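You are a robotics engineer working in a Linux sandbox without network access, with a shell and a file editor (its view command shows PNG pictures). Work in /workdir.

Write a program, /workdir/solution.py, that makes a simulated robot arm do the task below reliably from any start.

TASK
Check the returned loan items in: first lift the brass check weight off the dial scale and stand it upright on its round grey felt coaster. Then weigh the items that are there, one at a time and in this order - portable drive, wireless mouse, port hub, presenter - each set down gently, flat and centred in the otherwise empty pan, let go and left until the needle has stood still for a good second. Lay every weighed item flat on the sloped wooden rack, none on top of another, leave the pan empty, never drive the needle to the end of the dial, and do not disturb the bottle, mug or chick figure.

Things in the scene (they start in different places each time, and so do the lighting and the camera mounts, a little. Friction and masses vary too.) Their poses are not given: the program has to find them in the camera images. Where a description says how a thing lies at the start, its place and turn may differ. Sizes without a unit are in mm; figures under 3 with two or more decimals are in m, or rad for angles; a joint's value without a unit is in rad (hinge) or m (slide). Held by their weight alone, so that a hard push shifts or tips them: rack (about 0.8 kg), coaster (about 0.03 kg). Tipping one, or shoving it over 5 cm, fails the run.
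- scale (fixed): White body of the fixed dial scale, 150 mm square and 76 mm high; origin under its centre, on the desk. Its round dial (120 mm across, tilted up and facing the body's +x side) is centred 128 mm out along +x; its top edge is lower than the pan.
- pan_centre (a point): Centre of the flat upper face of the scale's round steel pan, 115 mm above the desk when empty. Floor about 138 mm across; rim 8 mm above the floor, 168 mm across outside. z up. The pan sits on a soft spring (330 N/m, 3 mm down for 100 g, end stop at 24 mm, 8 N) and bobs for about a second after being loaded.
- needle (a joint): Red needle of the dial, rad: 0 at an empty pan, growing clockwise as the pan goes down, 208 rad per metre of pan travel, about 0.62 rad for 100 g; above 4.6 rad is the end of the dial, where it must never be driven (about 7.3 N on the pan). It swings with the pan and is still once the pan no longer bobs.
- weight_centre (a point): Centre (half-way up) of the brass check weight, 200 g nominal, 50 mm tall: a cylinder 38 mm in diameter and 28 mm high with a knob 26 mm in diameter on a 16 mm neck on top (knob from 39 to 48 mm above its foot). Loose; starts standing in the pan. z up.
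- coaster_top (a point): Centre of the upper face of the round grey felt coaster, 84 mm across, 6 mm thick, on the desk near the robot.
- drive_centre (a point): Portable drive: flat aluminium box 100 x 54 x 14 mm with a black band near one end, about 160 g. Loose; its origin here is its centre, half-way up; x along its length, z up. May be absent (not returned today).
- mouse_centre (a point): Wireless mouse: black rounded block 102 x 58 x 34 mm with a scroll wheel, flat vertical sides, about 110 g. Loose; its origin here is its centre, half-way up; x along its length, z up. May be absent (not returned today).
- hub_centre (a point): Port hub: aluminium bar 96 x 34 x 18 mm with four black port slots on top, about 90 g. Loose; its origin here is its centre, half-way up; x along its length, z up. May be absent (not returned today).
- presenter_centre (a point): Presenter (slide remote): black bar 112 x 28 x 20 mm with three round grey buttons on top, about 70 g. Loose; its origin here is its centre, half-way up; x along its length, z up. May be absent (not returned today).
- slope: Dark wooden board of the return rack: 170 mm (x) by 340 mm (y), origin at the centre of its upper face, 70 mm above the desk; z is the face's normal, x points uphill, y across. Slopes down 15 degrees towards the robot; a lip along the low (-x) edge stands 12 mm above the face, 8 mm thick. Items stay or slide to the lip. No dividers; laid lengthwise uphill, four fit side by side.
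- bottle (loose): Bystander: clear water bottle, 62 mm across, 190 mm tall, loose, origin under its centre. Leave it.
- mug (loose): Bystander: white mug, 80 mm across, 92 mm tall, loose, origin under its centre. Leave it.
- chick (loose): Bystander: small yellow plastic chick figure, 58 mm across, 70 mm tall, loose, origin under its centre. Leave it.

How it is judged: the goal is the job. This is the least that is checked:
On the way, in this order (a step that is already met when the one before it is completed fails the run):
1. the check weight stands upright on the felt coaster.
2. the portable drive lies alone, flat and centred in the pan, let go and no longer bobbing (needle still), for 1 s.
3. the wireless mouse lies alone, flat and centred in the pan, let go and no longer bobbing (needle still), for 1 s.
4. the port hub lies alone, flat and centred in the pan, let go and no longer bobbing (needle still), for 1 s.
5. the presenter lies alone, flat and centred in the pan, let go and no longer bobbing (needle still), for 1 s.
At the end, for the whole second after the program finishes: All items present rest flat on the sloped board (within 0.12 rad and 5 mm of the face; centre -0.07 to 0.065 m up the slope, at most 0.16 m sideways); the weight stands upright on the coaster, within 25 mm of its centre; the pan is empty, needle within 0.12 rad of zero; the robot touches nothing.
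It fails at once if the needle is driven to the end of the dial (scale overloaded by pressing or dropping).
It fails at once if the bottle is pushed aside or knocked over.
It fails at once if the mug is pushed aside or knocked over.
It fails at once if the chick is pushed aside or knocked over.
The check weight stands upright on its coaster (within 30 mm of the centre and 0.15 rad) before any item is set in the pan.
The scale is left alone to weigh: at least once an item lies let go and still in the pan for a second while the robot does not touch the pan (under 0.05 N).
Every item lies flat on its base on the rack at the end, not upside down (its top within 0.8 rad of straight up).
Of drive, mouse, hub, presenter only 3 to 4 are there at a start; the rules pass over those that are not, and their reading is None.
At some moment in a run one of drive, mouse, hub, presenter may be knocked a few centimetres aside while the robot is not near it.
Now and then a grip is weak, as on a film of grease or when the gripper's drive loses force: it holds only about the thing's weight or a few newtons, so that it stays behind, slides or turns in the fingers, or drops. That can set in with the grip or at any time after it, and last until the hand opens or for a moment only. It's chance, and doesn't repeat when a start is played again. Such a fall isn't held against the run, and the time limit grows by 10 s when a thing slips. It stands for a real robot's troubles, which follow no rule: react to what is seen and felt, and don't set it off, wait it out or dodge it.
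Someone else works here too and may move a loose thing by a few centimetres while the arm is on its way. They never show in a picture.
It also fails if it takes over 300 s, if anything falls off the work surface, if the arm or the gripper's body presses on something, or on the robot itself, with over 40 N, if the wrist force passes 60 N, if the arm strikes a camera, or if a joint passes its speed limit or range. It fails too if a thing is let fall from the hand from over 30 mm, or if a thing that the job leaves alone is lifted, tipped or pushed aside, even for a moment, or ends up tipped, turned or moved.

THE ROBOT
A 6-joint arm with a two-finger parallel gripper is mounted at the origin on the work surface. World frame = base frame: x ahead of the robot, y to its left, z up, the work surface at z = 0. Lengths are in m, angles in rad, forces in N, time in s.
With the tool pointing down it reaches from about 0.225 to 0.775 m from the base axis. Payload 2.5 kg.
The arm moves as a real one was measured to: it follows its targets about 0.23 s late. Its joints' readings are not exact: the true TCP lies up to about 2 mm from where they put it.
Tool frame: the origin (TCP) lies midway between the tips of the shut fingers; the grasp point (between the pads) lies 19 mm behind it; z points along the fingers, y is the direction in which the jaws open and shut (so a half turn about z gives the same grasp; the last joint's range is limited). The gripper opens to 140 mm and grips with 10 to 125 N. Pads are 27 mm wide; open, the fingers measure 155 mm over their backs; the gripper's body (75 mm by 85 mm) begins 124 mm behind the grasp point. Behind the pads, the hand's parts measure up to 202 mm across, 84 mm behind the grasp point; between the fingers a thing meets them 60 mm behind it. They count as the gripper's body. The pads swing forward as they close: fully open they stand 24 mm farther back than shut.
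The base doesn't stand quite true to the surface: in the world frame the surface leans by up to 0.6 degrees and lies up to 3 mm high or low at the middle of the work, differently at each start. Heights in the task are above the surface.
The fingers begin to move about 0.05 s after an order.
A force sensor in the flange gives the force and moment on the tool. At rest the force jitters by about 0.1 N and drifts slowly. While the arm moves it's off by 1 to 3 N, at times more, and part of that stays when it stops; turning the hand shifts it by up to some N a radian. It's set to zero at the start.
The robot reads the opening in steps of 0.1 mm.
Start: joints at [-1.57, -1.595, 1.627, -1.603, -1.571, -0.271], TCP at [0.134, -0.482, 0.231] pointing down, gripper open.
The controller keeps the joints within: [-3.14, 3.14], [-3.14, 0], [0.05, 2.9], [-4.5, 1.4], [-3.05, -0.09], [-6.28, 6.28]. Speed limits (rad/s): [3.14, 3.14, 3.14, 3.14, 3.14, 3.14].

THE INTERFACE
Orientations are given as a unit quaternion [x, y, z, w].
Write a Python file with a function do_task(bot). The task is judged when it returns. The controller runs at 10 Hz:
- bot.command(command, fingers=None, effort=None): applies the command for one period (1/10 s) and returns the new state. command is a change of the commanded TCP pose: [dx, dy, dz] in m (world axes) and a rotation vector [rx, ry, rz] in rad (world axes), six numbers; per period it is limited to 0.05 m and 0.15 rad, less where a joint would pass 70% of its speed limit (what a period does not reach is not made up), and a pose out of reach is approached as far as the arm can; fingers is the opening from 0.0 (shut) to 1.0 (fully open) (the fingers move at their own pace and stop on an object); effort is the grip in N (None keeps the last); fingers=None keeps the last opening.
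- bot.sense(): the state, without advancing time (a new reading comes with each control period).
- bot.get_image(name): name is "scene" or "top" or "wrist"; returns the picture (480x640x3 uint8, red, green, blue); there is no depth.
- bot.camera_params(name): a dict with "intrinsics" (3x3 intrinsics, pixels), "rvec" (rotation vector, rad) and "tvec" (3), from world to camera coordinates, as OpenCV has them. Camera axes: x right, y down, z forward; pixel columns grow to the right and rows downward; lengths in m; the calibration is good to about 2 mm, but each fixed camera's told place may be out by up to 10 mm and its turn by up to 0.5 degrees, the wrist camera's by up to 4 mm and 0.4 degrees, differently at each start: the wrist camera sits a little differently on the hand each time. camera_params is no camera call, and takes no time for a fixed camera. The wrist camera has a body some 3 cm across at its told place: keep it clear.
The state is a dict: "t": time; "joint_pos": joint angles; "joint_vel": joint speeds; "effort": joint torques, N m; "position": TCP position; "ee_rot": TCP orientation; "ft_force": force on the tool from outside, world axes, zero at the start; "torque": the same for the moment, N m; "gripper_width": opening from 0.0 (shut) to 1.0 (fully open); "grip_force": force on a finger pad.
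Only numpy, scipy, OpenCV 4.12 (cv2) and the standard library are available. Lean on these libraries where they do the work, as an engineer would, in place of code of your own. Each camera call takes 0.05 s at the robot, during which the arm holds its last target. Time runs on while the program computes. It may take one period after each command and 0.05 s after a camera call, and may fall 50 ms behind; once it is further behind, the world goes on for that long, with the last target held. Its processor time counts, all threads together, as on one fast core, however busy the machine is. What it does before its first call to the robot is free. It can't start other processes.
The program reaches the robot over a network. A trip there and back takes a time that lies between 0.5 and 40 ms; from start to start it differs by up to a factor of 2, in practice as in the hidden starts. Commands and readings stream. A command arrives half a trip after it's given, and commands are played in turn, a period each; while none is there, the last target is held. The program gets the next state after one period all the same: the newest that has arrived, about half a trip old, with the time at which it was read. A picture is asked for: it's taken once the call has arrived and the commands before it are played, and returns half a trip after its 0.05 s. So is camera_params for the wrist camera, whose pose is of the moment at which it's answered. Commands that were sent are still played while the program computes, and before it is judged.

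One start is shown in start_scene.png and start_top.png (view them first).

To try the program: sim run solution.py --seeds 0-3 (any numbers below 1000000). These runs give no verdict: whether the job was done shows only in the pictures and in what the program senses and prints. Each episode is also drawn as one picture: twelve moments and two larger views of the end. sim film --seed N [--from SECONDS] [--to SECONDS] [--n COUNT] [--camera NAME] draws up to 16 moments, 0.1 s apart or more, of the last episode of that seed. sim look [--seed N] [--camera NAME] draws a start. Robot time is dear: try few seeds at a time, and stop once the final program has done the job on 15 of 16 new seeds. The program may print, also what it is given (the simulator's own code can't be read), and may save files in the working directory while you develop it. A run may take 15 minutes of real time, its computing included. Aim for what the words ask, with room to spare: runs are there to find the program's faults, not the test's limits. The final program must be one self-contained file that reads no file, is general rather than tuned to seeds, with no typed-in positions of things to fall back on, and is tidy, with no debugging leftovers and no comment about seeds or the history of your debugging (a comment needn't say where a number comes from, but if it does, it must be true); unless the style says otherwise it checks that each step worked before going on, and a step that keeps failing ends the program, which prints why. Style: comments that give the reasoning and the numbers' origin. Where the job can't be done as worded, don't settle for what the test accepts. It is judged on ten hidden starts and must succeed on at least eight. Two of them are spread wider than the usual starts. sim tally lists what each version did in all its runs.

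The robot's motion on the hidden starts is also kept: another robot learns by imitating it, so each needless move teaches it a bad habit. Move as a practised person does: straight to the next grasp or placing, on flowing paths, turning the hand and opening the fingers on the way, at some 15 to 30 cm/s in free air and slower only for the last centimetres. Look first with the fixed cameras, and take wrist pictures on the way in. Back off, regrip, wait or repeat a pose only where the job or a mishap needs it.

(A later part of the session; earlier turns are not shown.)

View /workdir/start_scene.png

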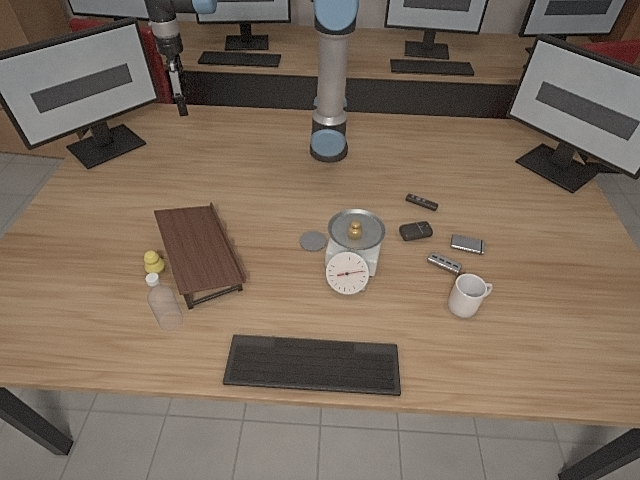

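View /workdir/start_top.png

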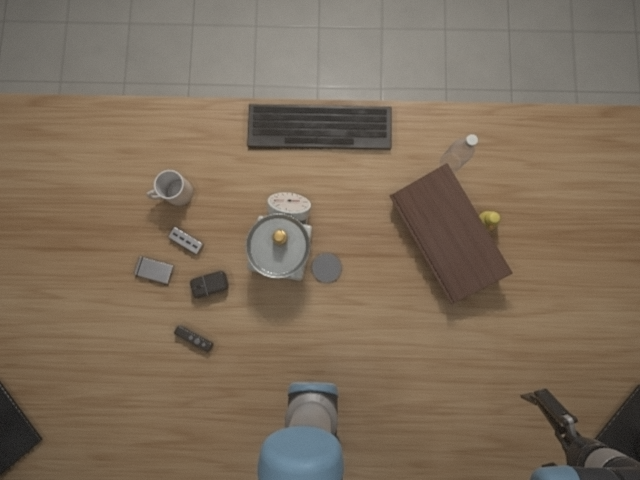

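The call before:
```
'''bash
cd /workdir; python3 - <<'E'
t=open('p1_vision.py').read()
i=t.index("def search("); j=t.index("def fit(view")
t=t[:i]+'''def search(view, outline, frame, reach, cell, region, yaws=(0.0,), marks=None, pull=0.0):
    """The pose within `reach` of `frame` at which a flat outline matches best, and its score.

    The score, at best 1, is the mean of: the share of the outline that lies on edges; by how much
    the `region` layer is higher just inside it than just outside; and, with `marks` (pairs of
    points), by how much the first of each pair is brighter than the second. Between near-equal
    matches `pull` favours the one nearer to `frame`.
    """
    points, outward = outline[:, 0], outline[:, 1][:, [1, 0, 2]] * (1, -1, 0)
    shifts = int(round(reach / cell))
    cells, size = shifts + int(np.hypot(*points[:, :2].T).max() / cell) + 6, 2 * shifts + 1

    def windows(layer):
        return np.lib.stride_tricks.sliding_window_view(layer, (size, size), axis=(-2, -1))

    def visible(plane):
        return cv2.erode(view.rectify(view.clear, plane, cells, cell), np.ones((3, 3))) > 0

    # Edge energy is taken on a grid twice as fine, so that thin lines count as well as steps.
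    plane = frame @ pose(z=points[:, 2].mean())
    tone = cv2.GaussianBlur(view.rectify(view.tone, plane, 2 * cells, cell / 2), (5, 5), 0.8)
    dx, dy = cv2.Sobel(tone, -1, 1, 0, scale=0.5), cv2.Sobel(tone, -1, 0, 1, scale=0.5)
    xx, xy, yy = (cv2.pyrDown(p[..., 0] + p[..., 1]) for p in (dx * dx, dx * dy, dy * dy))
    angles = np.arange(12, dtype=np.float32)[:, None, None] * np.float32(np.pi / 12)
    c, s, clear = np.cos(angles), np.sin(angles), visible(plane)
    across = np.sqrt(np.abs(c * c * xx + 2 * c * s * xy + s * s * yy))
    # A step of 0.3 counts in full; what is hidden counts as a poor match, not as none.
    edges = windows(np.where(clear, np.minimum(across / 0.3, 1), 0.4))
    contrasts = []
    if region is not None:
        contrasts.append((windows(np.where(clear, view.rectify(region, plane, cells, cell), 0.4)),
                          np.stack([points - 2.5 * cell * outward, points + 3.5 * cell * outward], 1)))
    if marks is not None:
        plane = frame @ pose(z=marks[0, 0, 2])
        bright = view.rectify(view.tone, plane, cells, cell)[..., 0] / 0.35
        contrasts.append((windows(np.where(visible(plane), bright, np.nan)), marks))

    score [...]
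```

            "pan": prism(self.pan, 0, 0, PAN_RIM_R, PAN_RIM),
            "body": prism(self.scale, 0.070, 0.070, 0.005, 0.076),
            "dial": prism(self.scale @ pose(0.115), 0.03, 0.04, 0.02, 0.113),
            "rack": prism(self.rack, a, b, 0, 0, np.tan(RACK_SLOPE)),
            "lip": prism(self.rack @ pose(-a - LIP_THICK / 2), LIP_THICK / 2 + 0.002, b, 0, LIP_HIGH),
            "coaster": prism(self.coaster, 0, 0, COASTER_R, COASTER_THICK),
        }
        # Touching a bystander fails the job, so they are given 8 mm more.
        for name, (frame, radius, tall) in self.bystanders.items():
            rows[name] = prism(frame, 0, 0, radius + 0.008, tall + 0.008)
        for i, spot in enumerate(self.handle):
            rows[f"handle {i}"] = prism(self.bystanders["mug"][0] @ pose(*spot), 0, 0, 0.023, 0.084)
        for thing in self.things.values():
            if thing.on not in ("hand", None):
                length, width, height = thing.size
                corner = WEIGHT_R if length == width else 0.003
                rows[thing.name] = prism(thing.frame, length / 2 - corner, width / 2 - corner, corner,
                                         height, thing.frame[2, 0])
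        if "pan" in but:
            but = (*but, "dial")
        return np.array([row for name, row in rows.items() if name not in but], np.float32)


def clearance(prisms, frames, points):
    """For each frame, the least distance from the points, carried in it, to any prism."""
    frames = np.reshape(frames, (-1, 4, 4))
    world = (points @ frames[:, :3, :3].transpose(0, 2, 1) + frames[:, None, :3, 3]).astype(np.float32)
    x, y, yaw, a, b, radius, top, slope = prisms.T
    dx, dy = world[..., :1] - x, world[..., 1:2] - y
    u, v = dx * np.cos(yaw) + dy * np.sin(yaw), dy * np.cos(yaw) - dx * np.sin(yaw)

    def outside(p, q):      # signed distance to the quadrant in which both are negative
        return np.sqrt(np.maximum(p, 0) ** 2 + np.maximum(q, 0) ** 2) + np.minimum(np.maximum(p, q), 0)

    beside = outside(np.abs(u) - a, np.abs(v) - b) - radius
    return outside(beside, world[..., 2:] - top - slope * np.clip(u, -a, a)).min(axis=(1, 2))


def hand_points(width):
    """Points on the outside of the hand and wrist, in the tool frame (compare hand_parts)."""
    inner, tip = width / 2, -swing(width)
    pad, link = np.linspace(-PAD_HALF, PAD_HALF, 3), (-0.019, 0.019)
    finger = [box_corners(pad, (inner, inner + PAD_THICK), (tip,)),
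              box_corners(pad, (inner + 0.016,), (tip - 0.042,)),
              box_corners(pad, (inner + 0.033,), (tip - 0.068,)),
              box_corners(link, (inner + 0.033,), (tip - 0.086,))]
    for share in (0.33, 0.67, 1.0):
        finger.append(finger[3] * (1 - share) + share * box_corners(link, (0.068,), (-0.155,)))
    finger = np.vstack(finger)
    body = box_corners((-0.0375, 0.0375), (-0.0425, 0.0425), (-0.143, -0.21))
    camera = box_corners((0.095,), (0.0, 0.05), (-0.2,))
    wrist = np.vstack([circle(0.055, -0.28, 4)[:, 0], circle(0.12, -0.36, 6)[:, 0]])
    return np.vstack([finger, finger * (1, -1, 1), body, camera, wrist])
E
cat > p4_job.py <<'E'


# ---------------------------------------------------------------------------------------------
# The job
# ---------------------------------------------------------------------------------------------
TRIES = 6               # mishaps borne for any one thing
TIPPING = np.pi / 4     # leaning the hand this far one way, then the other, lays a thing over


class Mishap(Exception):
    """Something went wrong that a fresh look and another try can put right."""


@dataclass
class Goal:
    tool: np.ndarray
    land: float                 # least length of the straight way down to it
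    drop: float                 # least height of the corner above it
    room: float = PASSING_GAP   # the hand's clearance there
    opening: float = 0.0        # to arrive with, for a grasp
    span: float = 0.0           # what the fingers are to close on
    choice: object = None       # which of a planner's options it is


class Job:
    def __init__(self, bot):
        self.arm = Arm(bot)
        self.scene = Scene(self.arm.look("top")[0], self.arm.look("scene")[0])
        self.weight = self.scene.things["weight"]
        self.held = self.in_hand = None     # the thing in the hand, and its pose in the tool frame
        self.held_width = 0.0
        self.taken = None                   # the goal at which it was taken, and what it lay on
        self.lift, self.room = 0.0, PASSING_GAP     # how to leave the place the hand is at
        self.pan_measured = self.needle_zeroed = False
        self.parting_check = None           # to be made on the way up from a place

    def look(self, name):
        view, self.pictured = self.arm.look(name)
        if self.held:
            self.held.frame = self.pictured @ self.in_hand
        return view.moved(self.scene.shift[name]) if view.fixed else view

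    def read_needle(self):
        """The needle's angle (None if it is hidden) and the tool's pose at that moment."""
        image, tool = self.arm.picture("scene")
        return self.scene.needle(image), tool

    # ---- moving ------------------------------------------------------------------------------

    def body(self, opening):
        """Points on the hand and on what it holds."""
        if not self.held:
            return hand_points(opening)
        length, width, height = self.held.size
        sides = [rectangle(length, width, z, counts=(3, 1))[:, 0] for z in (0, height)]
        corners = box_corners((-length / 2, length / 2), (-width / 2, width / 2), (0,))
        return np.vstack([hand_points(self.held_width), apply(self.in_hand, np.vstack([*sides, corners]))])

    def route(self, goal):
        """The lowest arch to the goal that passes everything at a safe distance."""
        start, prisms = self.arm.target, self.scene.obstacles()
        leaving, arriving = self.body(self.arm.opening), self.body(goal.opening)
        lift, rise, land, drop = self.lift, self.lift + 0.04 * (self.lift > 0), goal.land, goal.drop
        if apart(start, goal.tool) < 0.08:      # all but there: no call to go higher
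            drop = max(min(drop, start[2, 3] + rise - goal.tool[2, 3]), land + 0.005)
        for _ in range(14):
            frames = arch(start, goal.tool, lift, rise, drop, land)
            over = frames[8:-8:2]
            gone, left = (np.linalg.norm(over[:, :2, 3] - f[:2, 3], axis=1) for f in (start, goal.tool))
            early = (gone < 0.08) & (gone < left)       # the fingers are still as they were
            gaps = np.empty(len(over))
            for part, points in ((early, leaving), (~early, arriving)):
                if part.any():
                    gaps[part] = clearance(prisms, over[part], points)
            # A tight place cannot be left or entered with more room than it has.
            short = np.minimum(PASSING_GAP, np.minimum(self.room + 0.3 * gone, goal.room + 0.3 * left)
                               - 0.002) - gaps
            if short.max() <= 0:
                log("route", lift, rise, drop, land)
                return timed(frames, self.arm.speed)
            worst = short.argmax()
            share = (gone[worst] + 0.005) / (gone[worst] + left[worst] + 0.01)
            if share < 0.65:
                lift, rise = lift + 0.012, rise + 0.02
            if share > 0.35:
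                land, drop = land + 0.012, drop + 0.02
        raise Failure("there is no clear way to the next place")

    def step(self, frame=None, opening=None):
        """One period, watching the grip on whatever is held."""
        arm = self.arm
        arm.step(frame, opening)
        if not self.held:
            return
        if arm.width < self.held_width - 0.006:
            raise Mishap(f"the {self.held.name} slipped in the fingers")
        # Felt in time, a weak grip need not end in a fall: the thing can still be put back.
        if (self.taken and arm.state["grip_force"] < 0.4 * GRIP
                and np.linalg.norm(arm.tool[:3, 3] - self.taken[0].tool[:3, 3]) < 0.03):
            raise Mishap(f"the grip on the {self.held.name} is weak")

    def glide(self, frame):
        """A short straight move, given up if the hand meets something."""
        forces = [self.arm.state["ft_force"][2]] * 3
        for target in timed(blend(self.arm.target, frame, np.linspace(0, 1, 5)), 0.0) + [frame] * 3:
            self.arm.step(target)
            forces.append(self.arm.state["ft_force"][2])
            if self.touched(forces):
                return self.arm.step(pose(z=0.001) @ self.arm.tool)

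    def travel(self, plan, look=None, looks=(), stop_short=0.0):
        """Go to plan()'s goal, and return it. At each of the distances `looks` from the goal a
        wrist picture is handed to look() and the goal planned anew, without stopping.

        With `stop_short` the hand is left still moving, that far from the goal.
        """
        arm, goal, looks = self.arm, plan(None), list(looks)
        path, risen = self.route(goal), arm.target[2, 3] + self.lift - 0.004
        forces, opening = [], arm.opening
        while path:
            frame = path.pop(0)
            if stop_short and len(path) < 8 and np.linalg.norm(frame[:3, 3] - goal.tool[:3, 3]) < stop_short:
                return goal
            distance = np.linalg.norm(arm.tool[:3, 3] - goal.tool[:3, 3])
            if self.lift and (arm.tool[2, 3] > risen or apart(arm.tool, frame) > 0.06):
                self.lift, self.room = 0.0, PASSING_GAP
                self.check_on_parting()
            if not (self.held or self.lift or opening == goal.opening) and (
                    distance < 0.15 or clearance(self.scene.obstacles(), arm.tool,
                                                 hand_points(goal.opening))[0] > 0.008):
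                opening = goal.opening
            self.step(frame, opening)
            distance = np.linalg.norm(arm.tool[:3, 3] - goal.tool[:3, 3])
            forces.append(arm.state["ft_force"][2])
            if len(path) < 10 and not self.lift and distance < 0.05 and self.touched(forces):
                return self.stop_on_contact(goal)
            if looks and distance < looks[0] and not self.lift and abs(arm.width - arm.opening) < (
                    0.003 if not self.held else 1):
                looks = [d for d in looks[1:] if d < distance - 0.02]
                look(self.look("wrist"))
                old, goal = goal, plan(goal)
                shift, turn = goal.tool[:3, 3] - old.tool[:3, 3], turn_between(old.tool, goal.tool)
                log("aim", distance, shift, turn[2], goal.room, goal.choice)
                if (np.linalg.norm(shift) + 0.06 * np.linalg.norm(turn) < 0.12 * distance
                        and goal.span == old.span and len(path) > 3):
                    # A small correction is faded in over the first half of what is left.
                    for i, frame in enumerate(path):
                        share = smooth((i + 1) / (len(path) // 2))
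                        frame[:3, 3] += share * shift
                        frame[:3, :3] = Rotation.from_rotvec(share * turn).as_matrix() @ frame[:3, :3]
                else:
                    self.room = self.room_here()
                    path = self.route(goal)
        # The arm trails its targets by 0.23 s: let it arrive.
        for wait in range(16):
            if np.linalg.norm(arm.tool[:3, 3] - goal.tool[:3, 3]) < 0.0015:
                return goal
            if wait == 8:       # a command was cut short, and the difference is not made up
                arm.target = arm.tool
            self.step(goal.tool)
            forces.append(arm.state["ft_force"][2])
            if self.touched(forces):
                return self.stop_on_contact(goal)
        arm.target = arm.tool
        raise Mishap("the arm does not reach its goal")

    def room_here(self):
        return min(PASSING_GAP, clearance(self.scene.obstacles(), self.arm.target,
                                          self.body(self.arm.opening))[0])

    @staticmethod
    def touched(forces):
        """The force reading wanders by some 3 N, but slowly: contact is a quick rise."""
        return len(forces) > 3 and forces[-1] - np.median(forces[-6:-1]) > 5.0

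    def stop_on_contact(self, goal):
        early = self.arm.tool[2, 3] - goal.tool[2, 3]
        log("CONTACT", early, self.arm.state["ft_force"])
        goal.tool = pose(z=0.0005 if self.held else 0.004) @ self.arm.tool
        for _ in range(3):
            self.step(goal.tool)
        if early > (0.022 if self.held else 0.005):
            self.lift = 0.04
            raise Mishap("the hand met something on the way down")
        return goal

    def check_on_parting(self):
        check, self.parting_check = self.parting_check, None
        if check:
            check(self.look("wrist"))

    # ---- picking up --------------------------------------------------------------------------

    def plan_item_grasp(self, item, before):
        """Across the item's middle; off the middle, or opened less, where neighbours crowd it;
        by its ends, to fetch it out, if its sides cannot be reached at all."""
        length, width, height = item.size
        tips = max(0.0045, 0.28 * height)       # above the surface, which is known to 1 or 2 mm
        prisms = self.scene.obstacles(but=(item.name, item.on, "coaster"))
        # Within a quarter turn of how it will lie on the rack, which leaves least turning to do.
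        wish = yaw_of(before.tool if before else self.arm.target if item.on == "pan" else self.scene.rack)
        options = []
        for by_ends, span, slides in ((0, width, 0.008 * np.arange(-3, 4)), (1, length, (0.0,))):
            yaw = by_ends * np.pi / 2
            yaw += np.pi * (abs(wrap(yaw_of(item.frame) + yaw - wish)) > np.pi / 2)
            tools = [item.frame @ pose(yaw=yaw) @ pose(slide, 0, tips - swing(span)) @ DOWN
                     for slide in slides]
            for play in (0.012, 0.008, 0.005):
                rooms = clearance(prisms, tools, hand_points(span + 2 * play))
                for slide, tool, room in zip(slides, tools, rooms):
                    choice = (by_ends, slide, play)
                    merit = (min(room, 0.008) - 0.12 * abs(slide) + 0.3 * play - 0.007 * by_ends
                             + 0.0015 * bool(before and before.choice == choice))
                    options.append((merit, Goal(tool, height + 0.018, 0.14, room, span + 2 * play,
                                                span, choice)))
        return max(options, key=lambda option: option[0])[1]

    def roomy_yaw(self, stand, wish, tool, but):
        """The weight is round: the yaw nearest `wish` that leaves the hand room at `stand`.

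        `tool` is the hand's pose relative to the weight. Returns the hand's pose and its room.
        """
        yaws = wish + np.arange(-24, 24) * np.pi / 24
        tools = [pose(*stand[:3, 3], yaw) @ tool for yaw in yaws]
        rooms = clearance(self.scene.obstacles(("weight", "coaster", *but)), tools,
                          hand_points(2 * WEIGHT_R + 0.024))
        best = np.argmax(np.minimum(rooms, 0.018) - 0.003 * np.abs(yaws - wish))
        return tools[best], rooms[best]

    def plan_weight_grasp(self, weight, before):
        """Low round its body, and already turned as the hand must be at the coaster."""
        span = 2 * WEIGHT_R
        grip = pose(z=0.009 - swing(span)) @ DOWN       # fingertips above the level of the pan's rim
        tool = before.tool if before else self.roomy_yaw(
            self.scene.coaster @ pose(z=COASTER_THICK), yaw_of(self.arm.target), grip, ())[0]
        tool, room = self.roomy_yaw(weight.frame, yaw_of(tool), grip, (weight.on,))
        return Goal(tool, WEIGHT_TALL + 0.01, 0.14, room, span + 0.028, span)

    @staticmethod
    def tipping_pivot(thing):
        """The frame about whose y axis a thing is laid over; its +x face comes to the top."""
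        if thing.name == "weight":
            return pose(WEIGHT_BODY / 2 - WEIGHT_TALL / 2, 0, WEIGHT_R), WEIGHT_BODY / 2, 2 * WEIGHT_R
        length, width, height = thing.size
        return pose(0, 0, height / 2, np.pi / 2), width / 2, length

    def tipping_tools(self, thing):
        """The hand's poses, relative to the thing as it lies now, before and after laying it over."""
        pivot, later_height, span = self.tipping_pivot(thing)
        # As deep as leaves the pads' lowest corner 4 mm clear of the desk both before and after.
        depth = (min(pivot[2, 3], later_height) - 0.004 - PAD_HALF * np.sin(TIPPING)) / np.cos(TIPPING)
        return [pose(z=rise) @ pivot @ pose(pitch=lean) @ pose(z=-depth - swing(span)) @ DOWN
                for lean, rise in ((-TIPPING, 0), (TIPPING, later_height - pivot[2, 3]))]

    def tipping_room(self, thing, frames):
        """The clearance for laying the thing over at each pose; none where the wrist is cramped."""
        prisms, rooms = self.scene.obstacles(but=(thing.name,)), []
        points = hand_points(self.tipping_pivot(thing)[2] + 0.024)
        for relative in self.tipping_tools(thing):
            tools = np.reshape(frames, (-1, 4, 4)) @ relative
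            wrist = np.hypot(*(tools[:, :2, 3] - 0.33 * tools[:, :2, 2]).T)
            rooms += [clearance(prisms, tools, points), wrist - 0.36, 0.68 - wrist]
        return np.min(rooms, axis=0)

    def plan_tipping_grasp(self, thing, _):
        span = self.tipping_pivot(thing)[2]
        return Goal(thing.frame @ self.tipping_tools(thing)[0], thing.size[2] + 0.02, 0.11,
                    self.tipping_room(thing, thing.frame)[0], span + 0.024, span)

    def look_at(self, thing, view):
        scene = self.scene
        if thing is self.weight:
            if thing.on == "pan" and not self.needle_zeroed:
                self.pan_measured |= scene.see_pan(view, scene.pan[2, 3] - thing.frame[2, 3])
            rest, seen = thing.rest, scene.see_weight(view)
        else:
            rest, seen = thing.rest, scene.see_item(view, thing)
            if seen and thing.fell and self.pictured[2, 2] < -0.9:
                scene.see_face(view, thing)
            elif seen:
                scene.measure_height(view, thing)
            for other in scene.items:
                if other is not thing and other.on == thing.on and apart(other.frame, thing.frame) < 0.12:
                    scene.see_item(view, other, 0.04)
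        if thing.rest != rest:
            raise Mishap(f"the {thing.name} lies on its {thing.rest}")
        if not seen and np.linalg.norm(self.pictured[:3, 3] - thing.frame[:3, 3]) < 0.1:
            thing.on = None
            raise Mishap(f"the {thing.name} is not where it was")

    def pick(self, thing, planner):
        """Take hold of the thing. Returns the goal at which that was done."""
        def plan(before):
            found = planner(thing, before)
            if found.room < (-0.001 if before else -0.015):     # the first aim is only rough
                raise Mishap(f"there is no room for the fingers round the {thing.name}")
            return found

        goal, arm = plan(None), self.arm
        off = inv(arm.target) @ goal.tool
        if (np.abs(off[:3, 3]) < (0.006, 0.005, 0.010)).all() and np.trace(off[:3, :3]) > 2.98:
            # The open fingers are round it already; at most their height wants a touch.
            goal.tool = arm.target @ pose(z=off[2, 3] * (abs(off[2, 3]) > 0.002))
            while abs(arm.tool[2, 3] - goal.tool[2, 3]) > 0.002 and arm.target is not goal.tool:
                self.glide(goal.tool)
                break
        else:
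            goal = self.travel(plan, lambda view: self.look_at(thing, view), (0.135, 0.075))
        # Up to the thing first, so that it is nudged square rather than struck, then squeeze.
        rest = arm.state["ft_force"][2]
        self.step(opening=goal.span + 0.004)
        for _ in range(8):
            before = arm.width
            if arm.state["ft_force"][2] > rest + 12 and before > goal.span + 0.002:
                break       # a fingertip is scraping over something
            self.step(opening=max(goal.span - 0.02, 0))
            if abs(arm.width - before) < 0.0005:
                break
        log("grip", thing.name, arm.width, arm.state["grip_force"], arm.tool[:3, 3])
        self.room, self.lift = goal.room, 0.03 if thing.on == "pan" else 0.02
        if abs(arm.width - goal.span) > 0.003:
            closed, thing.on, thing.fell = arm.width, None, True
            self.open_to(goal.opening)
            self.lift = thing.size[2] + 0.015
            raise Mishap(f"the fingers closed to {1000 * closed:.0f} mm on the {thing.name}")
        # Closing centres the thing between the pads and squares it to them.
        seen = inv(arm.target) @ thing.frame
        square = inv(goal.tool) @ thing.frame
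        square[:3, :3] = np.rint(square[:3, :3]) if abs(square[2, 2]) > 0.9 else square[:3, :3]
        self.in_hand = rigid((seen[0, 3], 0, seen[2, 3]), Rotation.from_matrix(square[:3, :3]))
        if thing.rest == "base" and goal.span == thing.size[1]:
            self.in_hand[:3, :3] = DOWN[:3, :3]     # either end may point uphill
        self.held, self.held_width, self.taken = thing, arm.width, (goal, thing.on, thing.frame.copy())
        thing.on = "hand"
        return goal

    # ---- putting down ------------------------------------------------------------------------

    def open_to(self, opening):
        self.arm.step(opening=opening)
        for _ in range(5):
            if abs(self.arm.width - self.arm.opening) < 0.003:
                break
            self.arm.step()

    def let_go(self, on, play, room):
        thing, self.held = self.held, None
        thing.frame, thing.on = self.scene.resting(self.arm.target @ self.in_hand, on), on
        self.open_to(self.held_width + 2 * play)
        self.lift, self.room = thing.size[2] + 0.008, min(room, play)

    def check_hold(self, view):
        """See whether the item has turned or slid in the fingers, and if so allow for it."""
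        item = self.held
        view = view.without([])
        pads = pose(z=-swing(self.held_width) - 0.005)
        tries = []
        for pitch in (0, -0.25, 0.25, -0.5, 0.5, -0.8, 0.8):
            held = self.pictured @ pads @ pose(pitch=pitch) @ inv(pads) @ self.in_hand
            found, score = search(view, item.outline(), held, 0.016, 0.002, None, (0, np.pi), item.marks())
            slid = (inv(held) @ found)[0, 3]
            tries.append((score + 0.12 * (pitch == 0), pitch, slid, held))
            if pitch == 0 and score > 0.6:
                break
        score, pitch, slid, held = max(tries, key=lambda match: match[0])
        log("hold", item.name, [(round(t[0], 2), t[1], round(t[2], 3)) for t in tries])
        if score > 0.55 and (pitch or abs(slid) > 0.005):
            print(f"the {item.name} has moved in the fingers")
            self.in_hand, self.taken = inv(self.pictured) @ held @ pose(slid), None

    def setting(self, frame):
        """The hand's pose that puts what it holds at `frame`, or as low over it as the pads allow."""
        tool = frame @ inv(self.in_hand)
        tips = box_corners((-PAD_HALF, PAD_HALF), (0,), (-swing(self.held_width),))
        return pose(z=max(0.002 - apply(inv(frame) @ tool, tips)[:, 2].min(), 0)) @ tool

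    def stand_on_coaster(self):
        scene = self.scene

        def plan(before):
            top = scene.coaster @ pose(z=COASTER_THICK + 0.0005)
            now = (before.tool if before else self.arm.target) @ self.in_hand
            wish = np.arctan2(now[1, 1], now[0, 1]) - np.pi / 2     # by the jaws: it may be tilted
            tool, room = self.roomy_yaw(top, wish, self.setting(np.eye(4)), ())
            return Goal(tool, 0.03, 0.1, room)

        def check(view):
            scene.see_coaster(view)
            if not scene.see_weight(view):
                self.weight.on = None
            if not self.is_done(self.weight):
                raise Mishap("the weight is not standing on its coaster")

        goal = self.travel(plan, scene.see_coaster, (0.14, 0.07))
        self.let_go("coaster", 0.010, goal.room)
        self.weight.fell, self.parting_check = False, check
        if not self.pan_measured:
            raise Failure("the pan could not be measured from close by")
        angle = self.read_needle()[0]
        log("zero", angle)
        if not self.needle_zeroed and angle is not None and abs(angle) < 0.25:
            scene.needle_zero, self.needle_zeroed = angle, True

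    def set_in_pan(self, item):
        """Lower the item until the needle shows that the pan bears it, so that it hardly bobs."""
        scene, arm = self.scene, self.arm
        now = yaw_of(arm.target)
        centre = pose(*scene.pan[:3, 3], now + 0.5 * wrap(yaw_of(scene.rack) - now))  # half turned
        tool = self.travel(lambda _: Goal(self.setting(centre), 0.025, 0.05), self.check_hold,
                           (0.12,), stop_short=0.012).tool
        sag, touch, met = SAG_PER_KG * MASS[item.name], tool[2, 3], False
        for _ in range(25):
            angle, at = self.read_needle()
            log("needle", angle, at[2, 3] - tool[2, 3], arm.target[2, 3] - tool[2, 3], arm.state["ft_force"][2])
            if angle is not None and angle > 0.12:
                touch, met = at[2, 3] + angle / NEEDLE_PER_M, True
            elif not met and at[2, 3] < touch - 0.001:
                touch -= 0.002
            if met and abs(arm.tool[2, 3] - (touch - sag)) < 0.001 or touch < tool[2, 3] - 0.009:
                break
            self.step(pose(z=max(touch - sag, arm.target[2, 3] - 0.006) - tool[2, 3]) @ tool)
        early = touch - tool[2, 3]
        log("touch", item.name, early)
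        if not met or early > 0.025:
            self.lift = 0.03
            raise Mishap("the needle does not answer as it should")
        if self.taken and self.taken[1] == "desk" and abs(early) < 0.005 and not item.fell:
            # The item has carried the desk's height at its old place here, like a gauge.
            source = self.taken[2]
            step = source[2, 3] - early - scene.desk.height(scene.pan)
            scene.learn_desk(source, step, 0.0008, over=scene.pan)
        self.let_go("pan", 0.012, PASSING_GAP)
        item.frame[2, 3] = scene.pan[2, 3] - sag

    def weigh(self, item):
        """Wait, fingers open and clear, until the needle has stood still for a good second."""
        scene, arm = self.scene, self.arm
        chores, seen = ["wrist", "top"], False      # the wait is a good time to look about
        began, readings = arm.state["t"], []
        while True:
            angle, now = self.read_needle()[0], arm.state["t"]
            if angle is None or readings and abs(angle - np.median([a for _, a in readings])) > 0.035:
                readings = []
            if angle is not None:
                readings.append((now, angle))
            # The pan bobs for about a second, at the last too finely for the camera to see.
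            if readings and now > max(readings[0][0] + 1.4, began + 2.3):
                break
            if now > began + 8:
                raise Mishap("the needle does not come to rest")
            if chores and now > began + 0.5:
                if chores.pop(0) == "wrist":
                    seen = scene.see_item(self.look("wrist"), item)
                else:
                    self.look_over(self.look("top"))
            self.step()
        angle = np.median([a for _, a in readings])
        log("weigh", item.name, np.array([a for _, a in readings]))
        grams = 1000 * angle / NEEDLE_PER_M / SAG_PER_KG
        if not seen or not 0.5 < grams / (1000 * MASS[item.name]) < 1.6:
            item.on, item.fell = None, True
            raise Mishap(f"the {item.name} is not lying in the pan as it should ({grams:.0f} g)")
        item.frame[2, 3] = scene.pan[2, 3] - angle / NEEDLE_PER_M
        if apart(item.frame, scene.pan) > 0.010:
            raise Mishap(f"the {item.name} lies off the pan's centre")
        item.grams = grams
        print(f"{item.name}: {grams:.0f} g")

    def plan_slot(self, item, before):
        """Lengthwise uphill just above the lip, filling the rack from its far end."""
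        scene, (length, width, _) = self.scene, item.size
        far = np.sign(scene.rack[:2, 1] @ scene.rack[:2, 3])
        # Four items with 30 mm between them, room for a finger, take 264 of the 340 mm.
        edges = [far * (inv(scene.rack) @ other.frame)[1, 3] - other.size[1] / 2 - 0.030
                 for other in scene.items if other.on == "rack"]
        wish = before.choice if before else far * (min(edges, default=0.132) - width / 2)
        offsets = wish + np.arange(-70, 71) * 0.005
        offsets = offsets[np.abs(offsets) < min(0.145, RACK_HALF[1] - width / 2 - 0.005)]
        uphill = -RACK_HALF[0] + 0.005 + length / 2
        tool = self.setting(scene.rack @ pose(uphill, 0, 0.001))
        tools = np.array([pose(*(y * scene.rack[:3, 1])) @ tool for y in offsets])
        points = np.vstack([self.body(0), hand_points(self.held_width + 0.012)[:40]])
        rooms = clearance(scene.obstacles(but=("rack", "lip")), tools, points)
        beyond = np.maximum(np.hypot(tools[:, 0, 3], tools[:, 1, 3]) - REACH[1] + 0.01, 0)
        best = np.argmax(np.minimum(rooms, 0.009) - 0.02 * np.abs(offsets - wish) - beyond)
        if rooms[best] < 0.001:
            raise Failure(f"there is no room on the rack for the {item.name}")
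        return Goal(tools[best], 0.025, 0.07, rooms[best], choice=offsets[best])

    def lay_on_rack(self, item):
        scene = self.scene

        def look(view):
            self.check_hold(view)
            scene.see_rack(view)
            for other in scene.items:
                if other.on == "rack" and apart(other.frame, item.frame) < 0.13:
                    scene.see_item(view, other, 0.04)

        def check(view):
            if not scene.see_item(view, item, 0.03):
                item.on, item.fell = None, True
            if not self.is_done(item):
                raise Mishap(f"the {item.name} is not lying on the rack as it should")

        goal = self.travel(lambda before: self.plan_slot(item, before), look, (0.1,))
        self.let_go("rack", 0.006, goal.room)
        self.parting_check = check
        if any(other.on == "desk" for other in scene.items):
            self.look_over(self.look("top"), ("desk",))     # the arm is out of the way just now

    def look_over(self, view, places=("desk", "rack")):
        """Take in whatever has been moved, as far as this view shows it."""
        if "rack" in places:
            self.scene.see_rack(view)
        for item in self.scene.items:
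            if item.on in places:
                self.scene.see_item(view, item)

    # ---- putting things right ----------------------------------------------------------------

    def set_aside(self, thing):
        """Put the held thing on the nearest clear patch of desk, where it can be handled freely."""
        scene, now = self.scene, self.arm.target @ self.in_hand
        # Items lie along the line from the base, and the weight across it, so that a hand
        # that lays them over leans sideways and not towards the base.
        turns = (np.pi / 2, -np.pi / 2) if thing is self.weight else (0, np.pi)
        spots = np.array([scene.desk.under(pose(yaw=bearing) @ pose(radius, 0, 0, turn + skew))
                          for bearing in np.arange(-0.8, 1.25, 0.1) for radius in (0.33, 0.39, 0.45, 0.52)
                          for turn in turns for skew in (-0.4, 0, 0.4)])
        ring = np.vstack([circle(r, 0.003, n)[:, 0] for r, n in ((0.025, 4), (0.06, 10), (0.085, 14))])
        relative = self.setting(pose(z=0.0005))
        prisms = scene.obstacles()
        rooms = clearance(prisms, spots, ring)
        spots = spots[rooms >= min(0.005, rooms.max())]
        rooms = clearance(prisms, spots @ relative, hand_points(self.held_width + 0.024))
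        if thing.rest != "base":
            rooms = np.minimum(rooms, self.tipping_room(thing, spots))
        effort = [apart(spot, now) + 0.1 * abs(wrap(yaw_of(spot) - yaw_of(now))) for spot in spots]
        best = np.argmax(np.minimum(rooms, 0.025) - 0.03 * np.array(effort))
        if rooms[best] < 0.005:
            raise Failure(f"there is no clear place to put the {thing.name} down")
        self.travel(lambda _: Goal(spots[best] @ relative, 0.03, 0.07))
        self.let_go("desk", 0.012, PASSING_GAP)

    def lay_over(self, thing):
        """Turn a thing that lies on the wrong face by a quarter turn."""
        if thing.on != "desk" or self.tipping_room(thing, thing.frame)[0] < 0.008:
            self.pick(thing, self.plan_item_grasp)
            return self.set_aside(thing)
        (pivot, later_height, _), (first, second) = self.tipping_pivot(thing), self.tipping_tools(thing)
        lay, was = thing.frame, thing.rest
        self.pick(thing, self.plan_tipping_grasp)
        lay, self.taken = self.taken[2], None
        after = pose(*pivot[:2, 3], 0, yaw_of(pivot) * (thing is self.weight))
        self.in_hand = inv(second) @ after
        thing.rest = "side" if was == "top" else "base"
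        if thing is not self.weight:
            self.lift = 0.035
            self.travel(lambda _: Goal(pose(z=0.001) @ lay @ second, 0.035, 0.05))
            self.let_go("desk", 0.012, PASSING_GAP)
            thing.fell = thing.rest == "base"       # it may as well have come to lie on its top

    def find(self, thing):
        """Look for a lost thing: from where the hand is, from above, then with the arm aside."""
        arm, scene = self.arm, self.scene
        angle = self.read_needle()[0]
        in_pan = angle is not None and angle > 0.2 and all(t.on != "pan" for t in scene.things.values())
        over = scene.pan if in_pan else scene.resting(thing.frame, scene.support_at(thing.frame))
        above = pose(*over[:3, 3], yaw_of(arm.target)) @ pose(z=0.16) @ DOWN
        above[:2, 3] *= np.clip(np.hypot(*above[:2, 3]), REACH[0] + 0.05, REACH[1] - 0.03) / np.hypot(*above[:2, 3])
        above[2, 3] = max(above[2, 3], 0.24)        # over the bottle, the tallest thing
        # Swung round to the side on which it did not fall, the arm hides nothing that matters.
        aside = pose(yaw=-1.2 if over[1, 3] > -0.1 else 1.0) @ pose(0.36, 0, 0.26) @ DOWN
        aside[:3, :3] = above[:3, :3]
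        for place, cameras, least in ((None, ("wrist", "top"), 0.72), (above, ("wrist",), 0.62),
                                      (aside, ("top", "scene"), 0.55)):
            if place is not None:
                self.travel(lambda _: Goal(place, 0.0, 0.0, opening=0.1))
            for camera in cameras:
                score, frame, on, rest = scene.seek_lost(self.look(camera), thing, in_pan)
                if score > least:
                    thing.frame, thing.on, thing.rest = frame, on, rest
                    if in_pan:
                        frame[2, 3] = scene.pan[2, 3] - angle / NEEDLE_PER_M
                    log("found", thing.name, on, rest, frame[:3, 3], score)
                    return
        raise Failure(f"the {thing.name} is nowhere to be seen")

    def recover(self):
        """After a mishap: stop, and settle what is or is not in the hand."""
        arm, thing = self.arm, self.held
        here = arm.tool
        if thing and self.taken and arm.width > self.held_width - 0.006 and (
                arm.state["grip_force"] < 0.4 * GRIP):
            goal, on, frame = self.taken        # a weak grip: put it back and take a new hold
            self.glide(goal.tool)
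            self.held, thing.frame, thing.on = None, frame, on
            self.open_to(goal.opening)
            self.lift = thing.size[2] + 0.008
            if not (self.scene.see_weight(self.look("wrist")) if thing is self.weight
                    else self.scene.see_item(self.look("wrist"), thing)):
                thing.on = None
            return
        for _ in range(3):
            arm.step()
        if thing and arm.width < self.held_width - 0.006:
            if arm.width > arm.opening + 0.003 and thing is self.weight:
                # It slid until the pads caught its knob, so it hangs at least 20 mm lower.
                self.in_hand, self.held_width, self.taken = pose(z=0.025) @ self.in_hand, arm.width, None
            else:
                self.held, thing.frame, thing.on, thing.fell = None, here @ self.in_hand, None, True
                self.lift = 0.0 if here[2, 3] > thing.frame[2, 3] + 0.03 else self.lift * 0
                self.open_to(min(self.held_width + 0.024, FULL_OPEN))
                arm.step()
        self.room = self.room_here()

    # ---- the whole job -----------------------------------------------------------------------

    def is_done(self, thing):
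        if thing is self.weight:
            return (thing.on == "coaster" and thing.rest == "base"
                    and apart(thing.frame, self.scene.coaster) < 0.018)
        x, y, _ = (inv(self.scene.rack) @ thing.frame)[:3, 3]
        return (thing.grams is not None and thing.on == "rack" and thing.rest == "base"
                and not thing.fell and -0.066 < x < 0.055 and abs(y) < 0.153)

    def advance(self, thing):
        """Do the next thing that this thing needs."""
        if thing.on is None:
            self.find(thing)
        elif thing.rest != "base":
            self.set_aside(thing) if self.held else self.lay_over(thing)
        elif not self.held:
            self.pick(thing, self.plan_weight_grasp if thing is self.weight else self.plan_item_grasp)
        elif thing is self.weight:
            self.stand_on_coaster()
        elif self.held_width > thing.size[1] + 0.01:    # held by its ends
            self.set_aside(thing)
        elif thing.grams is None:
            self.set_in_pan(thing)
            self.weigh(thing)
        else:
            self.lay_on_rack(thing)

    def withdraw(self):
        """Lift the hand clear, and see that all is as it should be."""
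        if self.lift:
            self.glide(pose(z=0.1) @ self.arm.target)
            self.lift = 0.0
        self.check_on_parting()
        top = self.look("top")
        self.look_over(top)
        self.scene.see_coaster(top)
        self.scene.see_weight(top)
        angle = self.read_needle()[0]
        if angle is None or abs(angle) > 0.1:
            raise Failure("the needle is not back at zero")

    def run(self):
        things, mishaps, checked = [self.weight] + self.scene.items, collections.Counter(), False
        while True:
            due = [thing for thing in things if not self.is_done(thing)]
            if checked and not due:
                return
            thing = self.held or (due[0] if due else None)
            try:
                self.advance(thing) if thing else self.withdraw()
                checked = thing is None
            except Mishap as mishap:
                print(mishap)
                mishaps[thing] += 1
                if mishaps[thing] > TRIES:
                    raise Failure(f"it keeps going wrong: {mishap}") from mishap
                self.recover()


def do_task(bot):
    try:
        Job(bot).run()
        print("All items are weighed and on the rack.")
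    except Failure as failure:
        print(f"Stopped: {failure}.")
E
sed -i 's/^import copy$/import collections\nimport copy/; s/^from functools/from dataclasses import dataclass\nfrom functools/' p1_vision.py
python3 - <<'E'
t=open('/workdir/p4_job.py').read()
t=t.replace('''            while abs(arm.tool[2, 3] - goal.tool[2, 3]) > 0.002 and arm.target is not goal.tool:
                self.glide(goal.tool)
                break
''','''            if abs(off[2, 3]) > 0.002:
                self.glide(goal.tool)
''').replace("        view = view.without([])\n","").replace("self.lift = 0.0 if here[2, 3] > thing.frame[2, 3] + 0.03 else self.lift * 0","self.lift = 0.0").replace("        lay, was = thing.frame, thing.rest\n","        was = thing.rest\n").replace("(pivot, later_height, _), (first, second) = self.tipping_pivot(thing), self.tipping_tools(thing)","pivot, second = self.tipping_pivot(thing)[0], self.tipping_tools(thing)[1]")
open('/workdir/p4_job.py','w').write(t)
t=open('/workdir/t5.py').read()
t=t.replace("'cap %.3f'%S.dbg2,np.round(S.dbg3,2),","S.needle(sc.image),").replace(",' | '.join(' '.join('%.2f'%x for x in r) for r in S.dbg[:5])","").replace("S.DIAL","DIAL")
open('/workdir/t5.py','w').write(t)
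E
python3 t5.py 0 20
cat > t6.py <<'E'
from rp import *
import rp,time
for s,ts,rs in ((3,(20.09,46.93,63.7,85.58),(51.36,67.87,89.73)),(5,(17.93,47.44,64.83,86.08),(51.11,68.58)),(6,(19.52,45.73,61.98,84.32),(49.33,65.88,88.59))):
    L=rp.log; rp.log=lambda *a:0
    J,b=job(s); S=J.scene
    tp=[r[3]['t'] for r in b.R if r[0]=='img' and r[1]=='wrist'][1:3]
    for t in tp: S.see_pan(view(J,b,t),.006)
    rp.log=L; print('==',s)
    for t in tp: S.see_weight(view(J,b,t))
    for t in S.things.values(): t.on=None
    for it,t in zip(S.items,ts):
        v=view(J,b,t); T=J.arm.tool
        it.frame=pose(*T[:2,3],T[2,3]+swing(it.size[1])-max(.0045,.28*it.size[2]),yaw_of(T)); it.on='pan'
        t0=time.time(); S.see_item(v,it); print('ms',int(1e3*(time.time()-t0)),end=' '); S.see_face(v,it); it.on=None
    for k,t in enumerate(rs):
        v=view(J,b,t); h=S.items[k+1]; J.held=h; J.held_width=h.size[1]; J.in_hand=pose(z=max(.0045,.28*h.size[2])-swing(h.size[1]))@DOWN; h.on='hand'; v=view(J,b,t); J.check_hold(v); S.see_rack(v)
        it=S.items[k]; it.on='rack'; it.frame=S.rack@pose(-.085+it.size[0]/2,(.105,.019,-.057)[k])
        for it in S.items[:k+1]: S.see_item(v,it,.04)
        h.on=None; J.held=None
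        v=view(J,b,t-4,'top'); S.see_rack(v)
        for it in S.items[:k+1]: S.see_item(v,it)
E
python3 t6.py
```

```text
0 1.18s 1.310953442484737 ['d', 'm', 'h', 'p']
1 0.77s 1.3111775387942515 ['m', 'h', 'p']
2 0.76s 1.2051138825952805 ['m', 'h', 'p']
3 0.70s 1.319538098372283 ['d', 'm', 'h', 'p']
4 0.73s 1.318555374200258 ['d', 'm', 'h', 'p']
5 0.58s 1.1648322235561657 ['d', 'm', 'h', 'p']
6 0.64s 1.3114020574605083 ['d', 'm', 'h', 'p']
7 0.66s 1.256697504122785 ['d', 'm', 'h', 'p']
8 0.59s 1.3114006084457384 ['d', 'h', 'p']
9 0.53s 1.2718812559295836 ['m', 'h', 'p']
10 0.54s 1.2149042223665807 ['d', 'm', 'h', 'p']
11 0.72s 1.3079675321533129 ['d', 'm', 'h', 'p']
12 0.59s 1.2608037851994698 ['m', 'h', 'p']
13 0.66s 1.2837353165351215 ['d', 'm', 'p']
14 0.61s 1.2861330415280186 ['m', 'h', 'p']
15 0.61s 1.1724600217546755 ['d', 'm', 'p']
16 0.71s 1.1484708322698385 ['d', 'm', 'h', 'p']
17 0.69s 1.2844559719094046 ['d', 'h', 'p']
18 0.64s 1.1625711556906515 ['m', 'h', 'p']
19 0.67s 1.1506742181233378 ['d', 'm', 'h', 'p']
== 3
weight  [(np.float64(0.69), 'base'), (np.float64(0.72), 'side')] [ 0.0008 -0.0006]
weight  [(np.float64(0.7), 'base'), (np.float64(0.55), 'side')] [-0.0025 -0.0022]
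see drive pan  [-0.0015 -0.0011] 0.0004 0.9375
ms 35 face drive 1.0000
see mouse pan  [-0.0022 -0.0002] 0.0013 0.7579
ms 29 face mouse 0.9348
see hub pan  [-0.0001  0.0002] -0.0052 0.9147
ms 23 face hub 0.9500
see presenter pan  [ 0.0008 -0.0003] -0.0021 0.7699
ms 39 face presenter 0.9200
hold mouse [(0.75, 0, np.float64(-0.002))]
rack  [0.0014 0.0034] 0.0017 0.6570 0.5636
see drive rack  [ 0.0023 -0.0044] -0.0139 0.7491
rack fixed [ 0.0004 -0.0027] -0.0061 0.8597 0.9391
see drive rack fixed [-0.0018  0.0036] 0.0017 0.8164
hold hub [(0.82, 0, np.float64(0.002))]
rack  [ 0.0006 -0.0022] -0.0122 0.5526 0.8052
see drive rack  [-0.0005  0.0001] 0.0139 0.8464
see mouse rack  [ 0.0045 -0.0017] 0.0037 0.5849
rack fixed [-0.0002 -0.0005] 0.0059 0.8257 0.9387
see drive rack fixed [-0.003   0.0053] 0.0011 0.8150
see mouse rack fixed [ 0.0029 -0.008 ] 0.0195 0.6043
hold presenter [(0.73, 0, np.float64(0.01))]
the presenter has moved in the fingers
rack  [-0.0009 -0.0009] -0.0002 0.5189 0.8770
see drive rack  [-0.0012 -0.012 ] 0.0033 0.6707
see mouse rack  [ 0.0025 -0.0004] -0.0643 0.5989
see hub rack  [0.0021 0.    ] -0.0045 0.4104
rack fixed [0.0007 0.0004] 0.0073 0.7998 0.9311
see drive rack fixed [-0.0007  0.0182] -0.0007 0.7984
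see mouse rack fixed [ 0.0003 -0.0019] -0.0138 0.5848
see hub rack fixed [0.0002 0.0027] 0.0000 0.8917
== 5
weight  [(np.float64(0.74), 'base'), (np.float64(0.76), 'side')] [ 0.0022 -0.0004]
weight  [(np.float64(0.72), 'base'), (np.float64(0.54), 'side')] [-0.0026 -0.0022]
see drive pan  [-0.0011 -0.0013] 0.0010 0.9442
ms 22 face drive 1.0000
see mouse pan  [ 0.0004 -0.0004] 0.0219 0.6930
ms 34 face mouse 0.8088
see hub pan  [ 0.0006 -0.0004] -0.0360 0.8987
ms 22 face hub 0.9322
see presenter pan  [ 0.0008 -0.0004] -0.0064 0.7814
ms 26 face presenter 0.9477
hold mouse [(0.77, 0, np.float64(-0.0))]
rack  [ 0.0021 -0.0034] -0.0007 0.5847 0.6067
see drive rack  [ 0.003  -0.0017] 0.0083 0.8398
rack fixed [-0.0053  0.0037] -0.0069 0.7885 0.9059
see drive rack fixed [-0.0073  0.0007] -0.0064 0.7792
hold hub [(0.82, 0, np.float64(0.002))]
rack  [0.0049 0.0069] 0.0086 0.5501 0.6351
see drive rack  [-0.0045 -0.0071] -0.0166 0.9621
see mouse rack  [-0.0014 -0.0173] 0.0278 0.6260
rack fixed [-0.0102 -0.0031] -0.0138 0.8107 0.9412
see drive rack fixed [-0.0068  0.0013] 0.0007 0.7639
see mouse rack fixed [-0.002   0.0035] -0.0079 0.5394
== 6
weight  [(np.float64(0.7), 'base'), (np.float64(0.57), 'side')] [0.0043 0.0001]
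weight  [(np.float64(0.73), 'base'), (np.float64(0.57), 'side')] [-0.0006 -0.0001]
see drive pan  [0.0008 0.0002] 0.0136 0.8525
ms 21 face drive 0.8295
see mouse pan  [ 0.0007 -0.0007] -0.0010 0.8680
ms 27 face mouse 0.8941
see hub pan  [-0.0006 -0.0001] -0.0125 0.9189
ms 23 face hub 0.9500
see presenter pan  [ 0.0017 -0.0007] -0.0035 0.8131
ms 29 face presenter 0.9200
hold mouse [(0.96, 0, np.float64(0.0))]
rack  [-0.0014  0.002 ] 0.0014 0.6184 0.5401
see drive rack  [0.01   0.0035] -0.0148 0.6426
rack fixed [-0.0008 -0.    ] 0.0008 0.5963 0.7581
see drive rack fixed [-0.0124  0.0001] 0.0131 0.8017
hold hub [(0.82, 0, np.float64(0.0))]
rack  [-0.0032  0.0022] -0.0013 0.6279 0.6616
see drive rack  [-0.008  -0.0019] 0.0105 0.8203
see mouse rack  [ 0.016  -0.0003] 0.0049 0.5948
rack fixed [ 0.0023 -0.0022] 0.0026 0.5793 0.7906
see drive rack fixed [0.0013 0.0002] 0.0084 0.7792
see mouse rack fixed [0.0044 0.0071] 0.0016 0.5104
hold presenter [(0.66, 0, np.float64(0.0)), (0.54, -0.25, np.float64(0.004)), (0.55, 0.25, np.float64(0.016)), (0.52, -0.5, np.float64(0.012)), (0.52, 0.5, np.float64(-0.002)), (0.43, -0.8, np.float64(0.008)), (0.52, 0.8, np.float64(0.01))]
rack  [ 0.0004 -0.0008] -0.0001 0.5159 0.9531
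see drive rack  [0.0006 0.0057] -0.0367 0.6875
see mouse rack  [ 0.0004 -0.0013] 0.0007 0.7761
see hub rack  [0.004 0.002] 0.1355 0.2989
rack fixed [ 0.0019 -0.0014] 0.0042 0.5933 0.7914
see drive rack fixed [ 0.0013 -0.0063] 0.0378 0.7462
see mouse rack fixed [0.005  0.0091] 0.0050 0.4954
see hub rack fixed [0.0024 0.0021] 0.0065 0.7340
```

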